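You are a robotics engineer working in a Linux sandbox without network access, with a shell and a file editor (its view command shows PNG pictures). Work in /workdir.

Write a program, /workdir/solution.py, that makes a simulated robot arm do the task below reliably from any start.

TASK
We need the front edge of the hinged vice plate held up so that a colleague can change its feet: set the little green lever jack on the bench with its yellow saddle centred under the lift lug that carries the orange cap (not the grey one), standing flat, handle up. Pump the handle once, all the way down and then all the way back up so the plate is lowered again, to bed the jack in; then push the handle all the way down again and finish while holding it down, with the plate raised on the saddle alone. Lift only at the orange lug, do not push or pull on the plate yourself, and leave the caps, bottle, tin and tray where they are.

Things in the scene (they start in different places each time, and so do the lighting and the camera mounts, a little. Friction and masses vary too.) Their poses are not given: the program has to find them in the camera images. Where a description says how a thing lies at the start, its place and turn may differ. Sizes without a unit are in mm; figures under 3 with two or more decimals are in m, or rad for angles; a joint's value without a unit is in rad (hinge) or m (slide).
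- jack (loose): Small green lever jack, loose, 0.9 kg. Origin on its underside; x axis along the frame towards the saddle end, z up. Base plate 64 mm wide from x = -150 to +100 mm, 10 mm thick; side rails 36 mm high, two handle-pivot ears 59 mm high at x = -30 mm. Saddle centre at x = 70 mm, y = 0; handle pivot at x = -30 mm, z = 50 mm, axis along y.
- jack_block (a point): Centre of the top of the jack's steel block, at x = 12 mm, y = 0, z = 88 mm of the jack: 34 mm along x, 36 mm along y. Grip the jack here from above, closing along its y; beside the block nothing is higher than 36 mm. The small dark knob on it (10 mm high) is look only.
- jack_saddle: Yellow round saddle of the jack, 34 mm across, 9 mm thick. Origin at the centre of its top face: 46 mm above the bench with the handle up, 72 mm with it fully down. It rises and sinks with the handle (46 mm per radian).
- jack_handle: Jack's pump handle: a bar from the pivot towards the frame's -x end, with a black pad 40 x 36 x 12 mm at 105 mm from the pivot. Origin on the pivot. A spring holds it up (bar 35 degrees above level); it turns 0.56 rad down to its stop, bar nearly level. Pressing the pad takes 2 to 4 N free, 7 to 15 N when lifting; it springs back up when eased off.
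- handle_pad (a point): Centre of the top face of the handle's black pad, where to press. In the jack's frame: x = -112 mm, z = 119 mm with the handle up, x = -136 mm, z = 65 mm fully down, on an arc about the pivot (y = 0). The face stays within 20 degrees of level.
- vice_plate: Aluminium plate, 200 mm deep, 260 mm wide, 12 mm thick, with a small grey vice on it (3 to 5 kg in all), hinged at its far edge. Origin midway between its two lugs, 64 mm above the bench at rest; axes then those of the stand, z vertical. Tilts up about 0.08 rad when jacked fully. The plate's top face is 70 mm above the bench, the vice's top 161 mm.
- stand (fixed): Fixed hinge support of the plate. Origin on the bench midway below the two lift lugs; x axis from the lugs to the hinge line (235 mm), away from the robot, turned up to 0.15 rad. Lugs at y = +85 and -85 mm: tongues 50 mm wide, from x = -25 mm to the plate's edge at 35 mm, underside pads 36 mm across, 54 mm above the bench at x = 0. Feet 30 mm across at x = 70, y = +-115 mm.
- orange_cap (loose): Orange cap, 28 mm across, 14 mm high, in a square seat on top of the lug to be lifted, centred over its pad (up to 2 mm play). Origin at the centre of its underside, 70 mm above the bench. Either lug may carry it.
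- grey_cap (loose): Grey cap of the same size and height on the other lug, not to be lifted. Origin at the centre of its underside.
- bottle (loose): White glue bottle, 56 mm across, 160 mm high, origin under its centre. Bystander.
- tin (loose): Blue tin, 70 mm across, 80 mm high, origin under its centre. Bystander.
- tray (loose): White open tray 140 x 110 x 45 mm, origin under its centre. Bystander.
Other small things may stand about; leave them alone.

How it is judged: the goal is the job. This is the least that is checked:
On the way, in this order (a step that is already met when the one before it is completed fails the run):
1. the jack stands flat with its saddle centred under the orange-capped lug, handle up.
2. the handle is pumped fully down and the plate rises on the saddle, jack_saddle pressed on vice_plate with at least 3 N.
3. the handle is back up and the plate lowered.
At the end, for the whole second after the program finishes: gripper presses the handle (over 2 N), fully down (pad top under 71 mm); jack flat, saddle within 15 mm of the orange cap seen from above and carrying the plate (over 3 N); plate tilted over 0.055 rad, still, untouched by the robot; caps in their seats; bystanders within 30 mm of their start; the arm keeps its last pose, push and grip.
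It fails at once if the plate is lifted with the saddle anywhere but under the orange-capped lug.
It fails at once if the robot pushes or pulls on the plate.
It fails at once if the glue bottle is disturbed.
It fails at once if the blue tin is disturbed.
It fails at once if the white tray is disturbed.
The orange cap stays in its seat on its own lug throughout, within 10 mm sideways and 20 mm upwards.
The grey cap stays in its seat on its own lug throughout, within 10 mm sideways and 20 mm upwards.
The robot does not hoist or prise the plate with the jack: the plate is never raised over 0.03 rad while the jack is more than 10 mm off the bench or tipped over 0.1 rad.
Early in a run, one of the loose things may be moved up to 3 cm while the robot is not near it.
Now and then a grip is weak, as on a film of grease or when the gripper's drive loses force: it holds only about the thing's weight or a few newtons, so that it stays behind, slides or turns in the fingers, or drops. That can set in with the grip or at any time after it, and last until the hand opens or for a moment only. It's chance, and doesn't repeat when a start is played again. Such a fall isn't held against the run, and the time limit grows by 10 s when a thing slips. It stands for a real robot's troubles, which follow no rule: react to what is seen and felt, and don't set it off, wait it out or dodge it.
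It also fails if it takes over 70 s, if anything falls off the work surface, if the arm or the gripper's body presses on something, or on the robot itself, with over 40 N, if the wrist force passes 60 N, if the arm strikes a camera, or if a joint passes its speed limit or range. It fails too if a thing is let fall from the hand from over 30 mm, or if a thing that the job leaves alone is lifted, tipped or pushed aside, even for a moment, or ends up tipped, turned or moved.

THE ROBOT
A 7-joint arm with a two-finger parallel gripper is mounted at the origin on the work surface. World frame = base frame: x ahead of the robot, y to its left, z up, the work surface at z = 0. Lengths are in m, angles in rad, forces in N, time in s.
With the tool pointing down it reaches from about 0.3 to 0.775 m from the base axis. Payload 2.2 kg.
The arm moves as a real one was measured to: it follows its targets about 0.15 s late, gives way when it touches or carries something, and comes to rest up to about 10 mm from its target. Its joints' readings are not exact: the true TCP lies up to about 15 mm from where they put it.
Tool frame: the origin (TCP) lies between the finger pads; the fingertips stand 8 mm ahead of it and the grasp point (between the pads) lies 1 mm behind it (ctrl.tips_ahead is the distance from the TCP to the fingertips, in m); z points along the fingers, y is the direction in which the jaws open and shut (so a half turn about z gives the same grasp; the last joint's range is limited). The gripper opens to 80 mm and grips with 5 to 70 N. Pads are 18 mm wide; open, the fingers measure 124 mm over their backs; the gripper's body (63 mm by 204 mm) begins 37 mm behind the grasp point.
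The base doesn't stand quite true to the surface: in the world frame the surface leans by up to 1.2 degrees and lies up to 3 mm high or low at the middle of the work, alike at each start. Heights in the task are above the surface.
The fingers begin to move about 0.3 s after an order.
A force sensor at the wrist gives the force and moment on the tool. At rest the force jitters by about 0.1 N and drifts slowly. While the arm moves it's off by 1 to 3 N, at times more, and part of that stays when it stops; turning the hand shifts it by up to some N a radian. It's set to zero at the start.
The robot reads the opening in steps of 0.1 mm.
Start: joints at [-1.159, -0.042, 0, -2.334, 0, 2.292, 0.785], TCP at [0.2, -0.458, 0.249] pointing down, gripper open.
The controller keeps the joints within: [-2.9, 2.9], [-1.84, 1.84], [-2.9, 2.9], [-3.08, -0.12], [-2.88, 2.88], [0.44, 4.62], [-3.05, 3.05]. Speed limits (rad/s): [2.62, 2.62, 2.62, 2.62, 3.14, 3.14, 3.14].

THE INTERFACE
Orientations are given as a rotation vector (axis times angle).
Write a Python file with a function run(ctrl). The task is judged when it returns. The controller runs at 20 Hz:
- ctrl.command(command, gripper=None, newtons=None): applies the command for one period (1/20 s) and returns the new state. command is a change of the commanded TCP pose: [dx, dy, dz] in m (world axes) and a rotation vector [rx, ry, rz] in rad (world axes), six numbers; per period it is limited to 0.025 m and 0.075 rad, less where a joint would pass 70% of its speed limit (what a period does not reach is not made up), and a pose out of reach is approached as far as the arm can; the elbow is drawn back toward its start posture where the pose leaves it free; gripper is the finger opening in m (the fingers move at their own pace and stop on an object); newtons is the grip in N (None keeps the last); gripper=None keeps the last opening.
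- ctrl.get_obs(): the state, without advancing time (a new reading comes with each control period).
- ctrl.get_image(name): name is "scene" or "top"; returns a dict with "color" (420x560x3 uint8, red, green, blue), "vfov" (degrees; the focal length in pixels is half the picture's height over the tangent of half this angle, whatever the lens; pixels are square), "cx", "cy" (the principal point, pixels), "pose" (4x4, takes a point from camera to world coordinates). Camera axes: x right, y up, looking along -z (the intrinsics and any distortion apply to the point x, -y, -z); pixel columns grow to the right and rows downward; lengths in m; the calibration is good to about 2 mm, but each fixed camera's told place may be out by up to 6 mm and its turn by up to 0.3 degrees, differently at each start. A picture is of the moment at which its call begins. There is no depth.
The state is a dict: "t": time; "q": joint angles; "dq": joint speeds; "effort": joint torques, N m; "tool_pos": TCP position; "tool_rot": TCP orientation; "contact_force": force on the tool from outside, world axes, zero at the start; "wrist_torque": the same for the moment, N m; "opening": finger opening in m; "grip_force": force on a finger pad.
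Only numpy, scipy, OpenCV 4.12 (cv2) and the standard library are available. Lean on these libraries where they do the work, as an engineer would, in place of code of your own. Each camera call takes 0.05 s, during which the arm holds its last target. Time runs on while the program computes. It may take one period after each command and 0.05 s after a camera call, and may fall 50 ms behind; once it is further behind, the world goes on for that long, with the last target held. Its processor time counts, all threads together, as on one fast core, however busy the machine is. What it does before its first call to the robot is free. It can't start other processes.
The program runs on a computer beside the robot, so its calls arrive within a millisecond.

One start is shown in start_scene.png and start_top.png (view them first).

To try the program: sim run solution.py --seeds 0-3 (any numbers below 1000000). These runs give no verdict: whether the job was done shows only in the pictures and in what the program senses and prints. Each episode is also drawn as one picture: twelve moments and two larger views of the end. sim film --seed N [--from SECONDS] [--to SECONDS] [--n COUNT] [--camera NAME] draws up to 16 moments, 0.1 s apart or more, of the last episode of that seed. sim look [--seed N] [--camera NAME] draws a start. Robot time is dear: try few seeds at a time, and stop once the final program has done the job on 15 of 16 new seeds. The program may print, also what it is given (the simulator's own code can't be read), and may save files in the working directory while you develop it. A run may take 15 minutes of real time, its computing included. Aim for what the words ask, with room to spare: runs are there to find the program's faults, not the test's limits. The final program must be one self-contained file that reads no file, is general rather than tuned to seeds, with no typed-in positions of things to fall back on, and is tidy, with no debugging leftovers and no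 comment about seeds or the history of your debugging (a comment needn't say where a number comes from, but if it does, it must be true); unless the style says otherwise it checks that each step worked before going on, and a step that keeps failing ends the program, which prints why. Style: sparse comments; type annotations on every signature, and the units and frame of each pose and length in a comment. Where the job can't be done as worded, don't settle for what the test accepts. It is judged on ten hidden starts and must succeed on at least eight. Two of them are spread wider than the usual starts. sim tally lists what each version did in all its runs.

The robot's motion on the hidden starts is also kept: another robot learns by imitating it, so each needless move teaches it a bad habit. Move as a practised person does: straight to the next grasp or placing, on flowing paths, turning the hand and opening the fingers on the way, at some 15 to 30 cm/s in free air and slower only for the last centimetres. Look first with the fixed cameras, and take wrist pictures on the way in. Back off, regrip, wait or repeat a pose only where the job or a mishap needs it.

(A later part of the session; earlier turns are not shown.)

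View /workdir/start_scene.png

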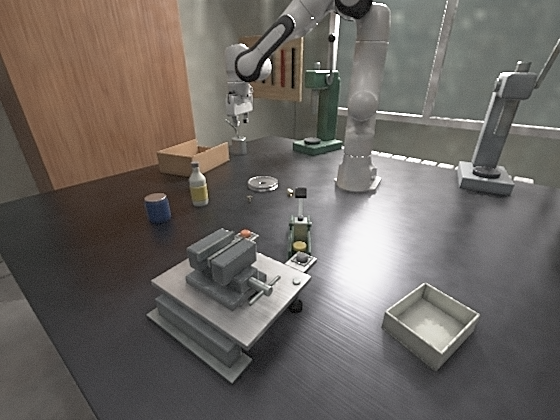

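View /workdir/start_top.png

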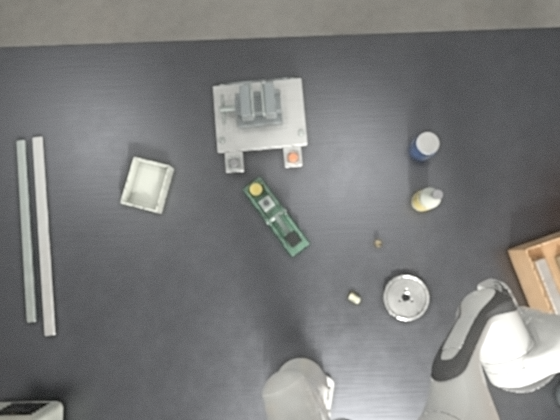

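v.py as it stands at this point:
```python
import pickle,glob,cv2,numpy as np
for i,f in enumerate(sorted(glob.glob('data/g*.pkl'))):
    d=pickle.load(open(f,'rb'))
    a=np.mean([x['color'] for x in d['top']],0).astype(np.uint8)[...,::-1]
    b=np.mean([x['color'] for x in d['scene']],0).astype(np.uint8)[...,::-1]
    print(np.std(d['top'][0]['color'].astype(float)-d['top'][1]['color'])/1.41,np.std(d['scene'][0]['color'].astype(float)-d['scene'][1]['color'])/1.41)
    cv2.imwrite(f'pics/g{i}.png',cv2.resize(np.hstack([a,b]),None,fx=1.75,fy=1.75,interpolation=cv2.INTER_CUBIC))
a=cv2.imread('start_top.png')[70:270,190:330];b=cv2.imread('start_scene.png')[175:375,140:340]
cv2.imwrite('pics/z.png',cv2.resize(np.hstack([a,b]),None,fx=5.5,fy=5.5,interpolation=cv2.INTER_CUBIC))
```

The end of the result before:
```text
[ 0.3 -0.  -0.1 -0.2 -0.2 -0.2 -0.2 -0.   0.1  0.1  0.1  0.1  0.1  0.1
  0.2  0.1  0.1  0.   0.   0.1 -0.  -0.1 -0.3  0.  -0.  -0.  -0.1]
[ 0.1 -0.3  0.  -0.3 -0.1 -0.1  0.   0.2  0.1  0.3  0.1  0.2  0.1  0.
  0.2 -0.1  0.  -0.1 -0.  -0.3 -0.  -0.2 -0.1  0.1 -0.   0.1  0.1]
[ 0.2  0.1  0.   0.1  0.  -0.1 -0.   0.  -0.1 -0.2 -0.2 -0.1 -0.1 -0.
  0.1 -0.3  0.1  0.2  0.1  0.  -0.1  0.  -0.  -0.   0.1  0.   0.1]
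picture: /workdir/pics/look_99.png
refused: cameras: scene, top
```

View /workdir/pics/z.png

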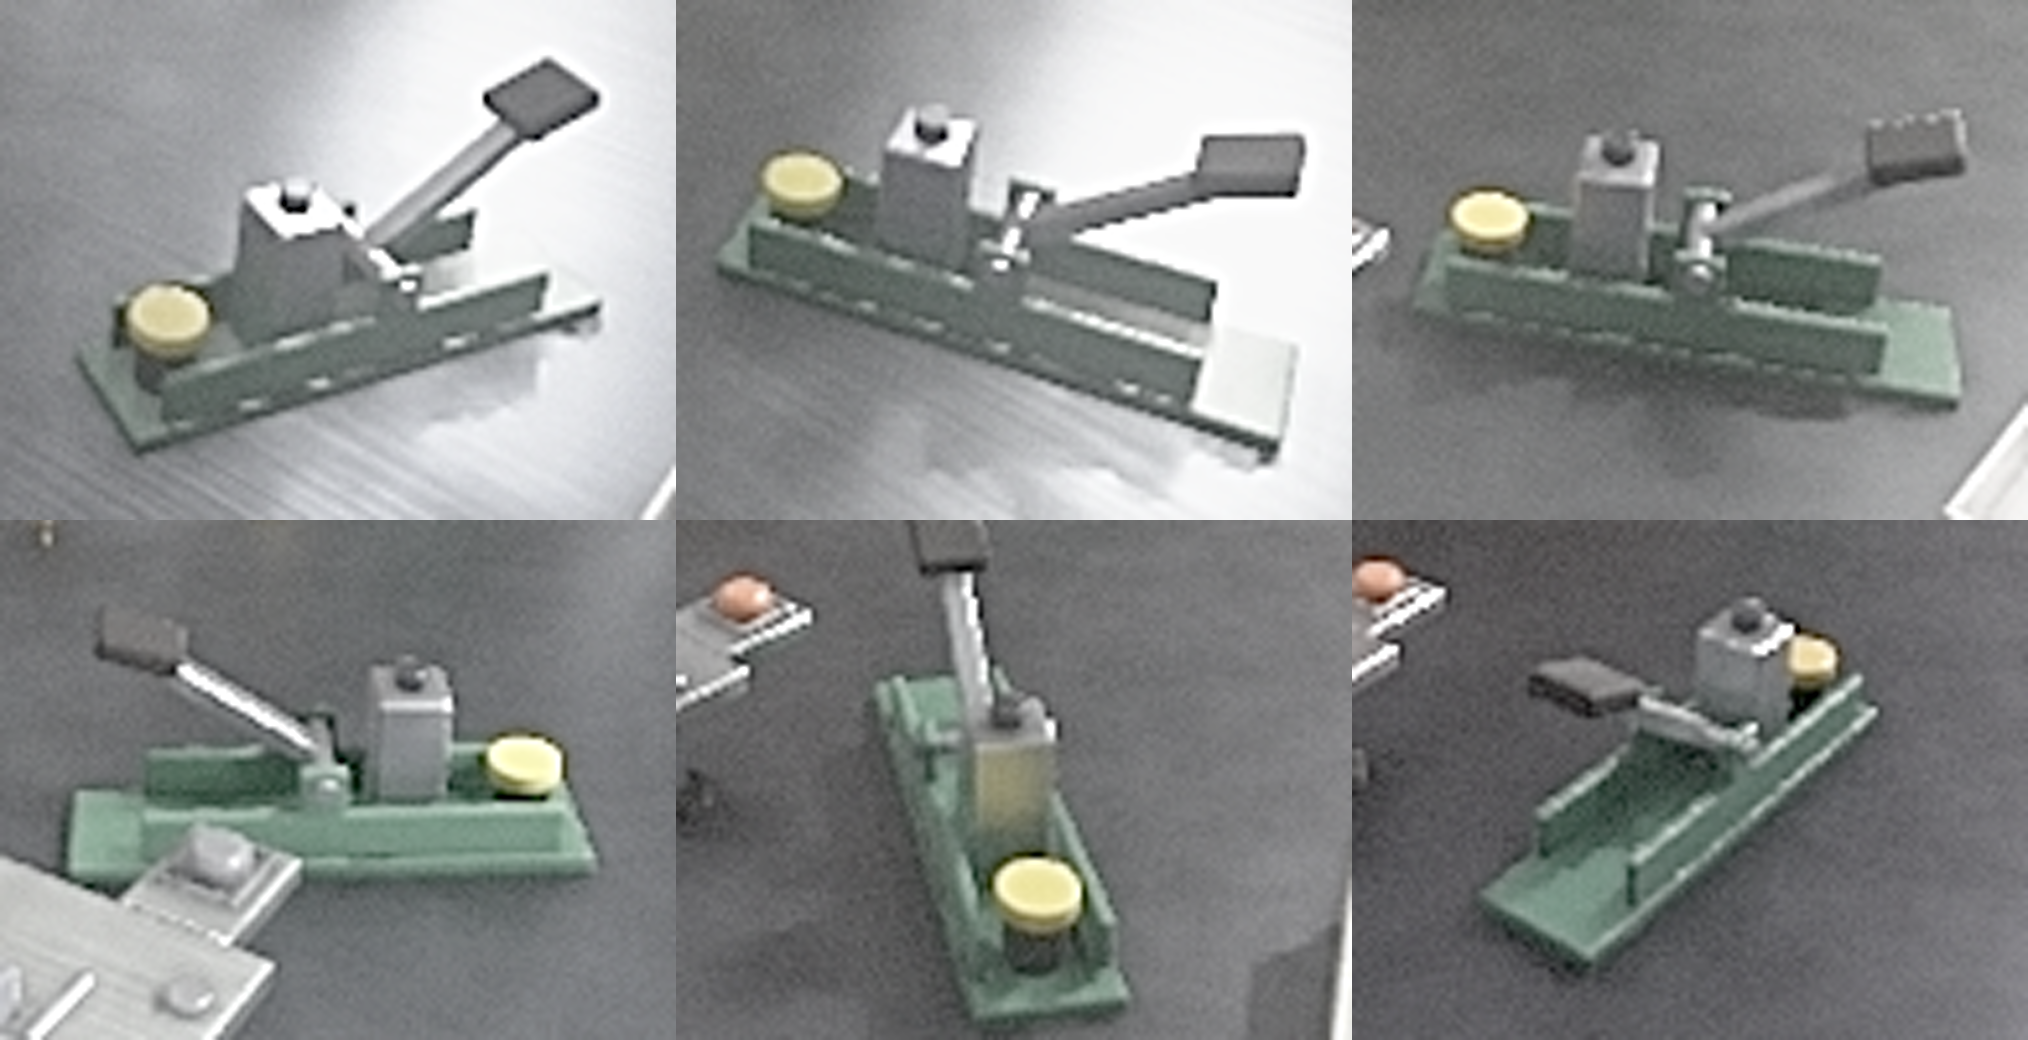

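```bash
cd /workdir; rm pics/look*; cat > vis.py <<'E'
from __future__ import annotations
from dataclasses import dataclass
from itertools import product
import cv2
import numpy as np
from scipy.spatial import ConvexHull
from scipy.spatial.transform import Rotation
cv2.setNumThreads(1)
Array = np.ndarray

def frame(pose):
    t = np.eye(4); c, s = np.cos(pose[2]), np.sin(pose[2])
    t[:2, :2] = [[c, -s], [s, c]]; t[:2, 3] = pose[:2]
    return t
def apply(t, p): return np.asarray(p) @ t[:3, :3].T + t[:3, 3]
def planar(t): return np.array([t[0,3],t[1,3],np.arctan2(t[1,0],t[0,0])])

@dataclass
class Shape:
    points: Array
    tangents: Array
    solids: list
    def moved(self, t):
        inv = np.linalg.inv(t)
        return Shape(apply(t, self.points), self.tangents @ t[:3, :3].T, [s @ inv for s in self.solids])
    def __add__(self, o):
        return Shape(np.vstack([self.points, o.points]), np.vstack([self.tangents, o.tangents]), self.solids + o.solids)
    def blank(self):
        return Shape(self.points[:0], self.tangents[:0], self.solids)

def prism(outline, z0, z1, uprights=True, step=4.0):
    lo, hi = (np.c_[outline, np.full(len(outline), z)] for z in (z0, z1))
    edges = [*zip(lo, np.roll(lo, 1, 0)), *zip(hi, np.roll(hi, 1, 0))] + (list(zip(lo, hi)) if uprights else [])
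    pts, tan = [], []
    for a, b in edges:
        L = np.linalg.norm(b - a); n = max(1, int(L / step))
        pts += [a + (b - a) * (i + .5) / n for i in range(n)]; tan += [(b - a) / L] * n
    planes = np.unique(ConvexHull(np.vstack([lo, hi]) / 1000).equations.round(7), axis=0)
    return Shape(np.array(pts) / 1000, np.array(tan), [planes])
def box(x0, x1, y0, y1, z0, z1, step=4.0):
    return prism(np.array([[x0, y0], [x1, y0], [x1, y1], [x0, y1]], float), z0, z1, True, step)
def disc(x, y, r, z0, z1, n=24):
    a = np.arange(n) * 2 * np.pi / n
    return prism(np.c_[x + r * np.cos(a), y + r * np.sin(a)], z0, z1, False)
def pitched(x, z, a):
    t = np.eye(4); t[:3, :3] = Rotation.from_rotvec([0, a, 0]).as_matrix(); t[:3, 3] = x, 0, z
    return t
def jack_shape(r0=-115, r1=85, ry=29, rw=5, pa=.28, ex=11, turn=0.):
    s = box(-150, 100, -32, 32, 0, 10) + box(-5, 29, -18, 18, 10, 88) + disc(70, 0, 17, 37, 46, 40) + disc(70,0,11,10,37).blank()
    for y in (-ry, ry - rw):
        s += box(r0, r1, y, y + rw, 10, 36,6) + box(-30-ex, -30+ex, y, y + rw, 30, 59)
    h = box(-20, 20, -18, 18, -12, 0, 3).moved(pitched(-.082, .069, pa)) + box(-90, 0, -7, 7, -4, 4, 6).moved(pitched(0, 0, .611))
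    return s + h.moved(pitched(-.03,.05,-turn))
JACK = jack_shape()
STAND = box(35, 235, -130, 130, 58, 70, 6) + box(-25, 40, 60, 110, 58, 70, 3) + box(-25, 40, -110, -60, 58, 70, 3) + box(100, 220, -65, 65, 70, 161).blank()

class View:
    def __init__(self, shot):
        self.rgb = shot["color"]; self.pose = np.array(shot["pose"], float)
        self.focal = self.rgb.shape[0] / 2 / np.tan(np.radians(shot["vfov"]) / 2)
        self.centre = np.array([shot["cx"], shot["cy"]])
    def project(self, p):
        c = (p - self.pose[:3, 3]) @ self.pose[:3, :3]
        return self.centre + self.focal * c[..., :2] / c[..., 2:] * [-1, 1]
    def lift(self, px, z):
        d = (np.asarray(px) - self.centre) / self.focal
        ray = np.stack([d[..., 0], -d[..., 1], -np.ones(d.shape[:-1])], -1) @ self.pose[:3, :3].T
        return (self.pose[:3, 3] + ray * (z - self.pose[2, 3]) / ray[..., 2:])[..., :2]
    def sees(self, p, solids):
        ray = self.pose[:3, 3] - p; ok = np.ones(len(p), bool)
        for s in solids:
            d = s[:, :3] @ p.T + s[:, 3:] + 3e-4; r = s[:, :3] @ ray.T
            t = -d / np.where(abs(r) < 1e-9, 1e-9, r)
            ok &= np.where(r <= -1e-9, t, 0).max(0).clip(0) >= np.where(r > -1e-9, t, 1).min(0)
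        return ok
    def edge_field(self, lo, hi):
        g = cv2.GaussianBlur(np.sqrt(self.rgb[lo[1]:hi[1], lo[0]:hi[0]].astype(np.float32)+10), (0, 0), .6)
        g = cv2.transform(g, np.array([[.33, .34, .33], [1, -1, 0], [.4, .4, -.8]], np.float32))
        gx, gy = cv2.Scharr(g, -1, 1, 0, scale=1 / 32), cv2.Scharr(g, -1, 0, 1, scale=1 / 32)
        a, b, m2 = (gx * gx - gy * gy).sum(2), (2 * gx * gy).sum(2), (gx * gx + gy * gy).sum(2) + 1e-9
        m = np.sqrt(m2); k = 1 / m / (cv2.GaussianBlur(cv2.dilate(m,np.ones((3,3),np.uint8)), (0, 0), 1.5) + .15)
        return np.dstack([a * k, b * k])

class Match:
    def __init__(self, view, shape, pivot, occluders=()):
        ok = view.sees(shape.points, shape.solids + list(occluders))
        p, t = shape.points[ok], shape.tangents[ok]
        px = view.project(p); d = view.project(p + 1e-3 * t) - px
        length = np.linalg.norm(d,axis=1)
        ang = 2 * np.arctan2(d[:, 1], d[:, 0])
        self.n = (length/length.max()).sum()
        self.w = (-np.c_[np.cos(ang), np.sin(ang)] * (length / length.sum())[:,None]).astype(np.float32).ravel()
        moves = [*np.eye(3), *(np.cross(a, p - pivot) for a in np.eye(3)[[2,0,1]])]
        self.jac = np.array([(view.project(p + 1e-4 * m) - px).ravel() * 1e4 for m in moves], np.float32)
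        lo = np.maximum(px.min(0) - 25, 0).astype(int); hi = (px.max(0) + 25).astype(int)
        self.field = view.edge_field(lo, hi); self.px = (px - lo).astype(np.float32).ravel()
    def score(self, d):
        px = (self.px + d.astype(np.float32) @ self.jac[:d.shape[1]]).reshape(len(d), -1, 2)
        return cv2.remap(self.field, px, None, cv2.INTER_LINEAR).reshape(len(d), -1) @ self.w

def search(ms, span, step):
    best = np.zeros(len(span)); span = np.array(span, float); step = np.array(step, float)
    n = np.ceil(span / step)
    for _ in range(4):
        d = best + np.stack(np.meshgrid(*[np.arange(-k, k + 1) for k in n]), -1).reshape(-1, len(n)) * step
        s = sum(m.score(d) * m.n for m in ms)/sum(m.n for m in ms); best = d[s.argmax()]
        n = np.where(n>0, 2, 0); step = step / 2
    return best, float(s.max())

def fit(views, shape, pose, span=.009, turn=.06, occ=(), rounds=2):
    pose = np.array(pose, float)
    for _ in range(rounds):
        sh = shape.moved(frame(pose))
        d, s = search([Match(v, sh, np.r_[pose[:2], 0], occ) for v in views], [span, span, 0, turn], [.003, .003, 1, .025])
        pose += d[[0, 1, 3]]; span = min(span, .003); turn = min(turn, .025)
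    return pose, s

def blobs(mask, lo, hi):
    n, lab, st, c = cv2.connectedComponentsWithStats(mask.astype(np.uint8))
    return [c[i] for i in range(1, n) if lo <= st[i, 4] <= hi]
def colour(v, lo, hi):
    return cv2.inRange(cv2.cvtColor(cv2.blur(v.rgb, (3, 3)), cv2.COLOR_RGB2HSV), lo, hi)
def find_stand(top):
    out = []
    for c in blobs(colour(top, (0, 90, 90), (19, 255, 255)), 15, 160):
        cap = top.lift(c, .08)
        if cap[0]<.3: continue
        for side, yaw in product((1, -1), (-.16, 0, .16)):
            pose = np.r_[cap - apply(frame([0, 0, yaw]), [0, side * .085, 0])[:2], yaw]
            d, s = search([Match(top, STAND.moved(frame(pose)), np.r_[cap, 0])], [0, 0, 0, .1], [1, 1, 1, .01])
            yaw += d[3]
            out.append((s, side, np.r_[cap - apply(frame([0, 0, yaw]), [0, side * .085, 0])[:2], yaw], cap))
    s, side, pose, cap = max(out, key=lambda o: o[0])
    return *fit([top], STAND, pose, .006, .025), side, cap
def find_jack(top, occ):
    green = colour(top, (50, 60, 30), (88, 255, 255))
    n, lab, st, _ = cv2.connectedComponentsWithStats(cv2.morphologyEx(green, cv2.MORPH_CLOSE, np.ones((7, 7), np.uint8)))
    px = np.argwhere(lab == 1 + st[1:, 4].argmax())[:, ::-1]
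    (cx, cy), (w, h), a = cv2.minAreaRect(top.lift(px, .015).astype(np.float32))
    a = np.radians(a) + (np.pi / 2 if h > w else 0); L = max(w, h) / 2
    out = []
    for yaw in (a, a + np.pi):
        for x in (L - .1, .15 - L) if abs(L-.125)>.006 else (.025,):
            out.append(fit([top], JACK, [cx + x * np.cos(yaw), cy + x * np.sin(yaw), yaw], .009, .05, occ,1))
    pose, s = max(out, key=lambda o: o[1])
    return *fit([top], JACK, pose, .003, .025, occ,1), [round(o[1],2) for o in out]
E
cat > dbg.py <<'E'
import cv2,numpy as np
def draw(v,shapes,centre,half=(70,55),k=5,occ=(),gam=.75):
    c=v.project(np.array(centre,float)); 
    M=np.array([[k,0,k*(half[0]-c[0])],[0,k,k*(half[1]-c[1])]])
    im=cv2.warpAffine((255*(v.rgb[...,::-1]/255.)**gam).astype(np.uint8),M,(int(2*half[0]*k),int(2*half[1]*k)),flags=cv2.INTER_CUBIC)
    sol=sum([s.solids for s in shapes],[])+list(occ)
    for s,col in zip(shapes,[(0,0,255),(255,0,0),(255,0,255),(0,255,255)]):
        if len(s.points)==0: continue
        for p in v.project(s.points[v.sees(s.points,sol)]):
            q=M@np.r_[p,1]; cv2.circle(im,(int(round(q[0])),int(round(q[1]))),1,col,-1)
    return im
def grid(ims,n,f):
    ims=list(ims)
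    while len(ims)%n: ims.append(ims[0]*0)
    cv2.imwrite(f,np.vstack([np.hstack(ims[i:i+n]) for i in range(0,len(ims),n)]))
E
cat > t1.py <<'E'
from vis import *; from dbg import *; import pickle,glob,time
np.set_printoptions(precision=4,suppress=True)
ims=[]
for f in sorted(glob.glob('data/g*.pkl')):
    d=pickle.load(open(f,'rb'))
    for i in range(2):
        top,sc=View(d['top'][i]),View(d['scene'][i])
        t=time.process_time()
        st,s,side,cap=find_stand(top); t1=time.process_time(); S=STAND.moved(frame(st)); j,sj,al=find_jack(top,S.solids)
        print(st,s,side,cap-apply(frame(st),[0,side*.085,0])[:2],j,sj,al,t1-t,time.process_time()-t1)
        st2,s2=fit([sc],STAND,st,.03,.025); j2,sj2=fit([sc],JACK,j,.03,.05,S.solids)
        print('  scene',st2-st,s2,j2-j,sj2)
        print('  6dof',search([Match(sc,STAND.moved(frame(st2)),np.r_[st2[:2]+[.1,0],.07])],[.002]*3+[.01]*3,[.002]*3+[.01]*3))
    A=[JACK.moved(frame(j)),S];B=[JACK.moved(frame(j2)),STAND.moved(frame(st2))]
    ims+=[draw(top,A,[*j[:2],.04],(55,55),4.5),draw(sc,B,apply(frame(j2),[-.025,0,.05]),(55,55),4.5),draw(top,A,[st[0]+.1,st[1],.07],(55,55),4.5),draw(sc,B,[st[0]+.12,st[1],.07],(99,99),2.5)]
grid(ims,4,'pics/z.png')
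E
OPENBLAS_NUM_THREADS=1 python3 t1.py
```

View /workdir/pics/z.png

```text
[ 0.7095 -0.0692 -0.1512] 0.6401343941688538 -1 [0.0004 0.    ] [0.5059 0.2479 2.643 ] 0.23969250917434692 [0.24, 0.08, 0.09, 0.24] 0.043232291000000034 0.061162594000000015
  scene [-0.0116 -0.0131  0.    ] 0.4669099450111389 [-0.0015  0.0068 -0.0125] 0.17771752178668976
  6dof (array([ 0.0005,  0.0045,  0.0055,  0.    , -0.0138, -0.0013]), 0.566720187664032)
[ 0.7097 -0.0692 -0.1531] 0.6380661725997925 -1 [ 0.0006 -0.    ] [0.5583 0.24   5.7925] 0.45418062806129456 [0.21, 0.08, 0.09, 0.45] 0.04120505799999985 0.056901569000000096
  scene [-0.012  -0.0131  0.    ] 0.46262109279632574 [-0.0154 -0.0079 -0.0219] 0.41980433464050293
  6dof (array([ 0.0008,  0.0045,  0.0055,  0.0025, -0.015 , -0.0013]), 0.5592771768569946)
[0.6785 0.0648 0.1369] 0.6776240468025208 -1 [-0.0014 -0.0008] [0.5496 0.0924 5.5249] 0.21869519352912903 [0.15, 0.2, 0.22, 0.16] 0.04450130200000002 0.06071865200000004
  scene [ 0.0038 -0.012  -0.0063] 0.5378373265266418 [ 0.0026  0.0274 -0.1188] 0.1937667280435562
  6dof (array([ 0.0015,  0.0005,  0.0023,  0.0062, -0.0163, -0.0175]), 0.5879401564598083)
[0.6783 0.065  0.1356] 0.6771022081375122 -1 [-0.001  -0.0004] [0.5421 0.0977 5.503 ] 0.20323015749454498 [0.16, 0.2, 0.2, 0.13] 0.04116231699999995 0.06040852699999988
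  scene [ 0.0041 -0.012  -0.0063] 0.5377610921859741 [ 0.0101  0.0229 -0.1   ] 0.1992189586162567
  6dof (array([ 0.0015,  0.0003,  0.0023,  0.0087, -0.0175, -0.0187]), 0.5897764563560486)
```

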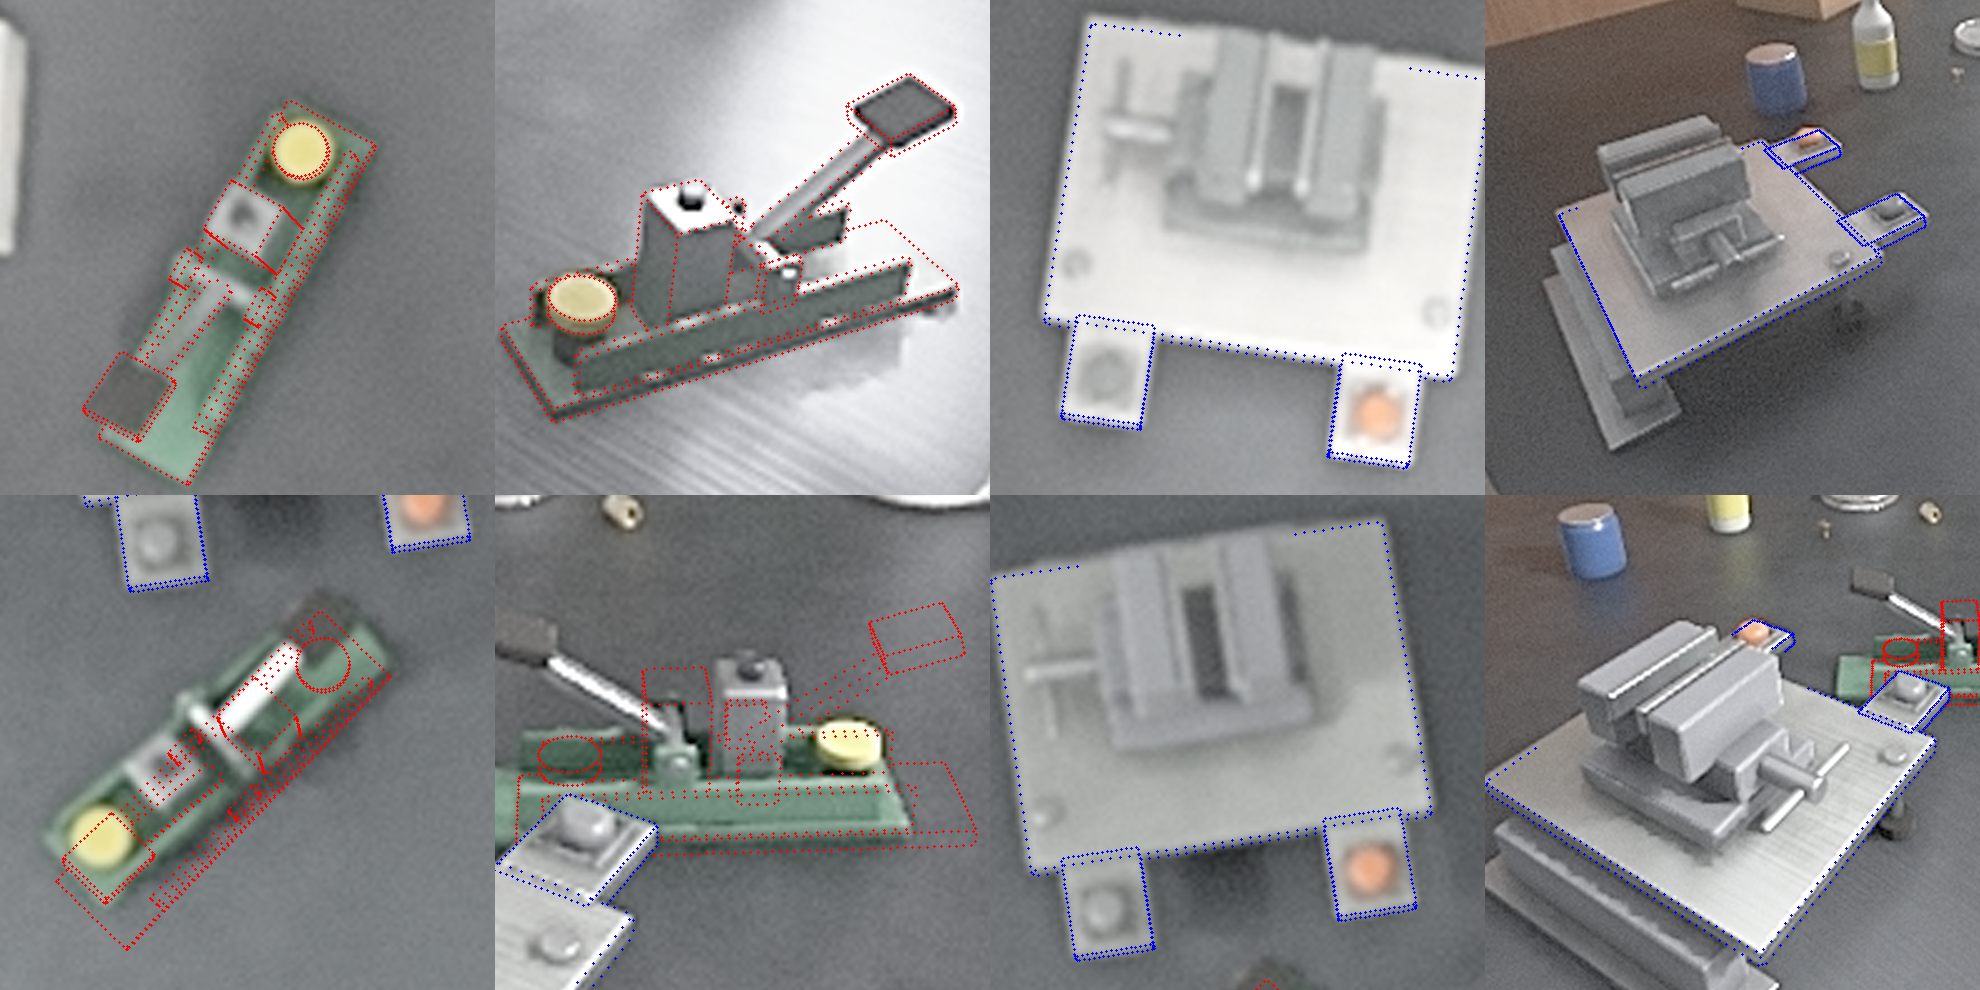

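```bash
cd /workdir; cat > t2.py <<'E'
import cv2,numpy as np
from dbg import grid
ims=[]
for s in (0,1,3,4,6,9,15,16,19,25,29,33,35,37,39,40,41,43,44,47):
    bgr=cv2.imread(f'looks/top_{s}.png')
    lab=cv2.cvtColor(cv2.GaussianBlur(bgr,(0,0),.8),cv2.COLOR_BGR2LAB).astype(float)
    L,a,b=lab[...,0],lab[...,1]-np.median(lab[...,1]),lab[...,2]-np.median(lab[...,2])
    o=(bgr*.5).astype(np.uint8)
    o[(a<-7)&(b<-a*1.2)]=(0,255,0); o[(b>20)&(a<.3*b)]=(0,255,255); o[(a>12)&(b>12)&(a>.4*b)]=(0,0,255); o[b<-9]=(255,0,0)
    ims.append(cv2.putText(o[40:370,100:480].copy(),str(s),(5,20),0,.7,(0,0,255),2))
grid(ims,5,'pics/z.png')
E
python3 t2.py; ls
```

View /workdir/pics/z.png

```text
data
dbg.py
grab.py
looks
pics
start_scene.png
start_top.png
t1.py
t2.py
v.py
vis.py
```

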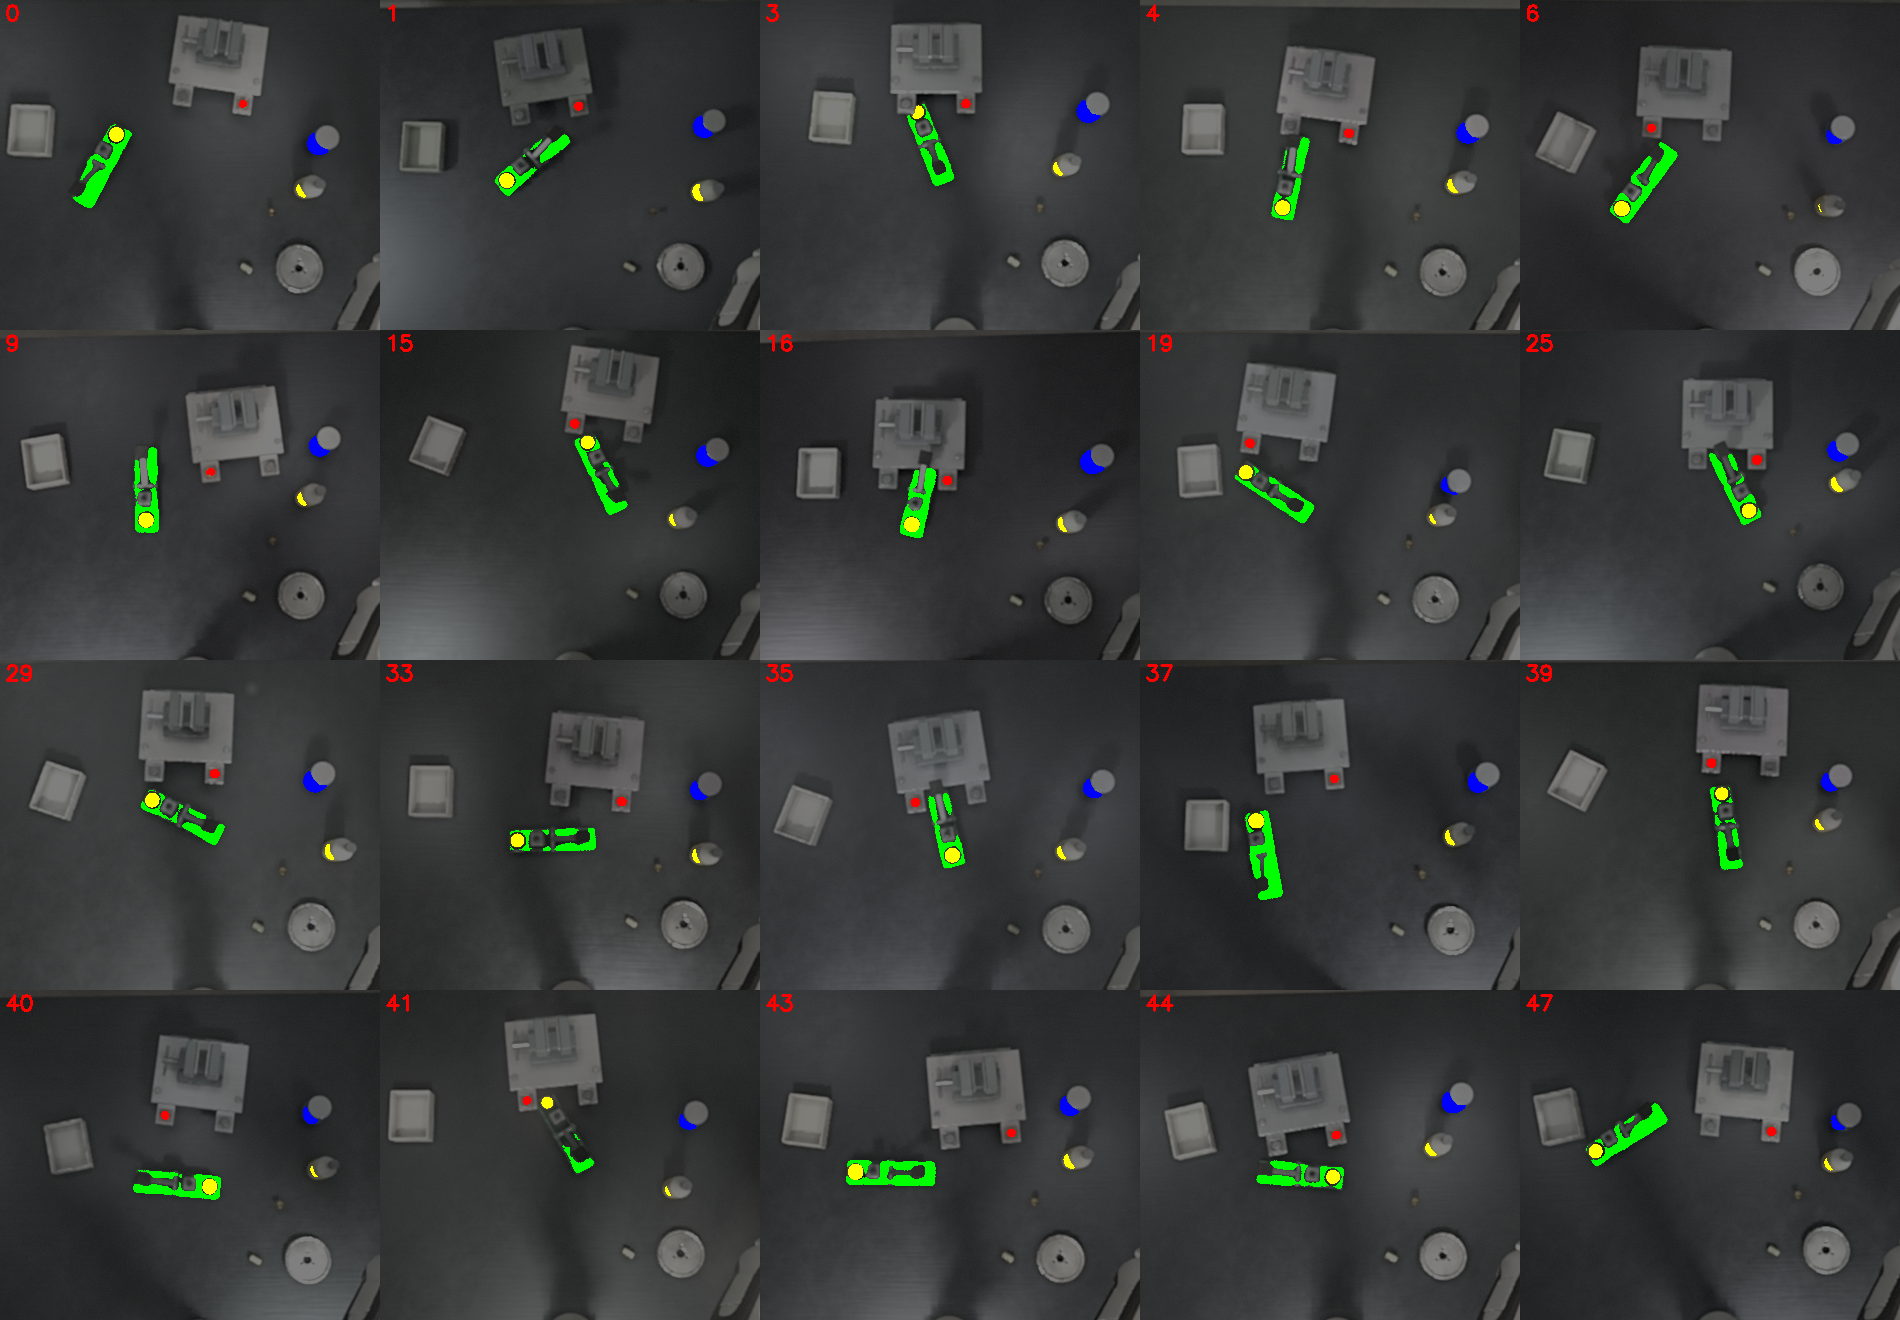

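```bash
cd /workdir; python3 - <<'E'
s=open('vis.py').read()
i=s.index('def colour(');
s=s[:i]+'''def masks(v):
    lab = cv2.cvtColor(cv2.GaussianBlur(v.rgb, (0, 0), .8), cv2.COLOR_RGB2LAB).astype(np.float32)
    a, b = (lab[..., i] - np.median(lab[::6, ::6, i]) for i in (1, 2))
    return dict(green=(a < -6) & (b < -1.2 * a), yellow=(b > 16) & (abs(a) < .5 * b), orange=(a > 11) & (b > 11) & (a > .4 * b), blue=b < -9)
def find_stand(top):
    out = []
    for c in blobs(masks(top)['orange'], 15, 160):
        cap = top.lift(c, .08)
        if cap[0]<.3: continue
        for side, yaw in product((1, -1), (-.16, 0, .16)):
            pose = np.r_[cap - apply(frame([0, 0, yaw]), [0, side * .085, 0])[:2], yaw]
            d, s = search([Match(top, STAND.moved(frame(pose)), np.r_[cap, 0])], [0, 0, 0, .1], [1, 1, 1, .01])
            yaw += d[3]
            out.append((s, side, np.r_[cap - apply(frame([0, 0, yaw]), [0, side * .085, 0])[:2], yaw], cap))
    s, side, pose, cap = max(out, key=lambda o: o[0])
    return *fit([top], STAND, pose, .006, .025), side, cap
def find_jack(top, occ):
    m=masks(top); g=top.lift(np.argwhere(m['green'])[:, ::-1], .02)
    out=[]
    a=np.arange(0,2*np.pi,.03)
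    for c in blobs(m['yellow'],15,260):
        s=top.lift(c,.044); r=g-s; r=r[np.hypot(*r.T)<.24]
        u=r@np.array([np.cos(a),np.sin(a)]); w=r@np.array([-np.sin(a),np.cos(a)])
        n=((u<.035)*(1-(w/.045)**2).clip(0)).sum(0); y=a[n.argmax()]
        out.append((n.max(),[s[0]-.07*np.cos(y),s[1]-.07*np.sin(y),y]))
    n,p=max(out,key=lambda o:o[0])
    return *fit([top], JACK, p, .012, .1, occ), p
'''
open('vis.py','w').write(s)
E
OPENBLAS_NUM_THREADS=1 python3 t1.py
cat > exp_body.py <<'E'
import pickle,time
R=Rotation
def down(yaw): return R.from_euler('z',yaw)*R.from_euler('x',np.pi)
def run(ctrl):
    log=[];shots=[]
    def shot(tag):
        shots.append((tag,ctrl.get_obs(),ctrl.get_image('top'),ctrl.get_image('scene'))); o=shots[-1][1]
        print(tag,round(o['t'],2),'err',np.round((o['tool_pos']-cur[:3])*1e3,1),'rot',np.round((R.from_rotvec(o['tool_rot'])*down(cur[3]).inv()).as_rotvec(),3),'F',np.round(o['contact_force'],1),'T',np.round(o['wrist_torque'],2),o['opening'],o['grip_force'])
    o=ctrl.get_obs(); m=R.from_rotvec(o['tool_rot']).as_matrix()
    cur=np.r_[o['tool_pos'],np.arctan2(m[1,0],m[0,0])]
    def step(p,g=None,n=None):
        d=p-cur; o=ctrl.command([*d[:3],0,0,d[3]],g,n); cur[:]=p; log.append((cur.copy(),o)); return o
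    def move(p,T,g=None,n=None,hold=8):
        a=cur.copy(); p=np.array(p,float)
        for u in np.linspace(0,1,int(T*20)+1)[1:]: step(a+(p-a)*u*u*(3-2*u),g,n)
        for _ in range(hold): step(p)
    try:
        shot('start'); top=View(shots[0][2])
        st,s,side,cap=find_stand(top); S=STAND.moved(frame(st)); j,sj,_=find_jack(top,S.solids); j[2]=(j[2]+2)%(2*np.pi)-2
        move([.36,-.15,.25,j[2]],2); shot('mid')
        j2,sj,_=find_jack(View(shots[-1][2]),S.solids); j2[2]=(j2[2]+2)%(2*np.pi)-2; print(j,j2,sj); j=j2
        b=apply(frame(j),[.012,0,0])
        move([*b[:2],.2,j[2]],2.5,hold=0);move([*b[:2],.125,j[2]],.8); shot('hover')
        move([*b[:2],.072,j[2]],1); shot('down')
        move(cur.copy(),1,0.,70); shot('grip')
        move([*b[:2],.1,j[2]],1); shot('lift')
        u=np.array([np.cos(st[2]),np.sin(st[2])])
        move([*(cap-u*.13),.1,st[2]],2.5); shot('pre')
        f0=log[-1][1]['contact_force'][2]
        for i in range(70):
            if step(cur-[0,0,.0007,0])['contact_force'][2]>f0+8: break
        move(cur.copy(),.1); shot('landed')
        move([*(cap-u*.058),cur[2],st[2]],1.5); shot('in')
        move(cur.copy(),.6,.07); shot('open')
        move([*cur[:2],.16,st[2]],.8,hold=0)
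        move([*(cap-u*.182),.16,st[2]],1.2,0.,20); shot('overpad')
        move([*(cap-u*.182),.127,st[2]],.6,hold=0)
        for a in np.arange(0,.9,.01):
            p=apply(pitched(-.03,.05,-min(a,.56)),[-.082,0,.069])
            if step(np.r_[cap+u*(p[0]-.07),p[2]+.008-.1*max(0,a-.56),st[2]])['contact_force'][2]>24: break
        move(cur.copy(),.5); shot('pressed')
    finally:
        pickle.dump((log,shots),open('/workdir/data/e%d.pkl'%(time.time()),'wb'))
E
cat vis.py exp_body.py > exp.py; sim run exp.py --seeds 0; ls data pics
```

```text
[ 0.7095 -0.0692 -0.1512] 0.6401343941688538 -1 [0.0004 0.    ] [0.5583 0.2398 5.7906] 0.4565329253673553 [np.float64(0.5556530824354025), np.float64(0.23525824462313286), np.float64(5.85)] 0.16777617999999994 0.04508762399999999
  scene [-0.0116 -0.0131  0.    ] 0.4669099450111389 [-0.0158 -0.0075 -0.0187] 0.4172610938549042
  6dof (array([ 0.0005,  0.0045,  0.0055,  0.    , -0.0138, -0.0013]), 0.566720187664032)
[ 0.7098 -0.0694 -0.1525] 0.6377630829811096 -1 [0.     0.0004] [0.5584 0.2398 5.7906] 0.45478785037994385 [np.float64(0.5557636545527356), np.float64(0.2353082903513784), np.float64(5.85)] 0.03868020999999988 0.031256466000000094
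  scene [-0.012  -0.0127  0.    ] 0.46296370029449463 [-0.0158 -0.0075 -0.0187] 0.41994231939315796
  6dof (array([ 0.0005,  0.0045,  0.0055,  0.0025, -0.0138, -0.0025]), 0.5611568689346313)
[0.6787 0.0649 0.1381] 0.6771981716156006 -1 [-0.0019  0.0006] [0.5278 0.1388 2.2681] 0.4542941749095916 [np.float64(0.5244469233113657), np.float64(0.1335735702305697), np.float64(2.19)] 0.04016821600000009 0.03382130799999983
  scene [ 0.0034 -0.0116 -0.0094] 0.5355159044265747 [ 0.0068 -0.012  -0.0156] 0.4127959907054901
  6dof (array([ 0.0018,  0.0003,  0.0023,  0.0087, -0.0163, -0.0187]), 0.5868743062019348)
[0.6785 0.065  0.1363] 0.6770190596580505 -1 [-0.0017  0.0003] [0.5278 0.1387 2.2681] 0.45486152172088623 [np.float64(0.5244575039919921), np.float64(0.13344316403181922), np.float64(2.19)] 0.039070433000000016 0.032283214000000005
  scene [ 0.0038 -0.012  -0.0063] 0.539393424987793 [ 0.0068 -0.012  -0.0125] 0.41802912950515747
  6dof (array([ 0.0015,  0.0003,  0.0023,  0.0075, -0.0175, -0.0187]), 0.5895662903785706)
seed 0: ran (28.99 s, 0.09 s of it while the program computed)
  peaks (forces smoothed over 0.04 s; joint_speed as a share of its limit): {'wrist_N': 26.33, 'joint_speed': 0.24}
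  printed:
    start 0.0 err [0. 0. 0.] rot [0.001 0.001 0.   ] F [0. 0. 0.] T [-0. -0. -0.] 0.08054599999999999 0.0
    mid 2.59 err [ 1.5 -2.5 -2.7] rot [0.001 0.016 0.011] F [-0.8 -0.2 -0.2] T [0. 0. 0.] 0.08054599999999999 0.0
    [ 0.55827808  0.23975824 -0.49256031] [ 0.55827012  0.23970646 -0.49568531] 0.465765118598938
    hover 6.39 err [-4.1 -2.3 -1.4] rot [0.001 0.023 0.007] F [-0.5 -0.1  0. ] T [ 0.03 -0.04 -0.01] 0.08054599999999999 0.0
    down 7.89 err [-5.2 -4.   1.3] rot [-0.012  0.016 -0.001] F [-0.3  0.2  0.1] T [ 0.06 -0.02 -0.01] 0.08054599999999999 0.0
    grip 9.39 err [-4.1 -5.4  0.8] rot [-0.014  0.015 -0.009] F [-2.3 -2.   3.3] T [-0.37  0.31  0.03] 0.035535 69.54992759950687
    lift 10.89 err [  2.5  -1.  -14.2] rot [-0.004 -0.006 -0.008] F [-0.4 -0.2 -8.5] T [-0.02 -0.13 -0.  ] 0.035535 69.51547516200208
    pre 13.89 err [-6.2 -0.7 -7.5] rot [-0.015  0.014 -0.008] F [-0.5 -0.2 -8.9] T [ 0.   -0.19 -0.  ] 0.035535 69.51316170641348
    landed 16.44 err [-7.6  0.4  3.1] rot [-0.012  0.025 -0.007] F [-3.   0.3  0.6] T [-0.13  0.32 -0.05] 0.035535 69.36021764055681
    in 18.44 err [-6.1 -1.   5.4] rot [-0.019 -0.003 -0.   ] F [-3.5  0.3  4.1] T [-0.21  0.92 -0.09] 0.035432 69.26296720922437
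    open 19.54 err [-3.7 -0.4  1.7] rot [-0.018 -0.002  0.001] F [-0.9 -0.2  0.1] T [0.04 0.05 0.01] 0.07003999999999999 0.0
    overpad 22.04 err [ 1.2 -0.3 -3.1] rot [-0.005  0.026 -0.011] F [-0.7 -0.1  0.2] T [ 0.04 -0.01  0.01] 0.000412 0.0
    pressed 27.59 err [ 1.1 -0.1 27.3] rot [-0.01 -0.   -0.01] F [-5.   1.4 26.1] T [0.41 0.87 0.01] 0.000412 13.107176741832518
seed 0 drawn, picture: /workdir/pics/film_3_0.png
1 run
data:
e1799215132.pkl
g0_27002.pkl
g1_27402.pkl

pics:
film_3_0.png
g0.png
g1.png
m0.png
m1.png
m2.png
z.png
```

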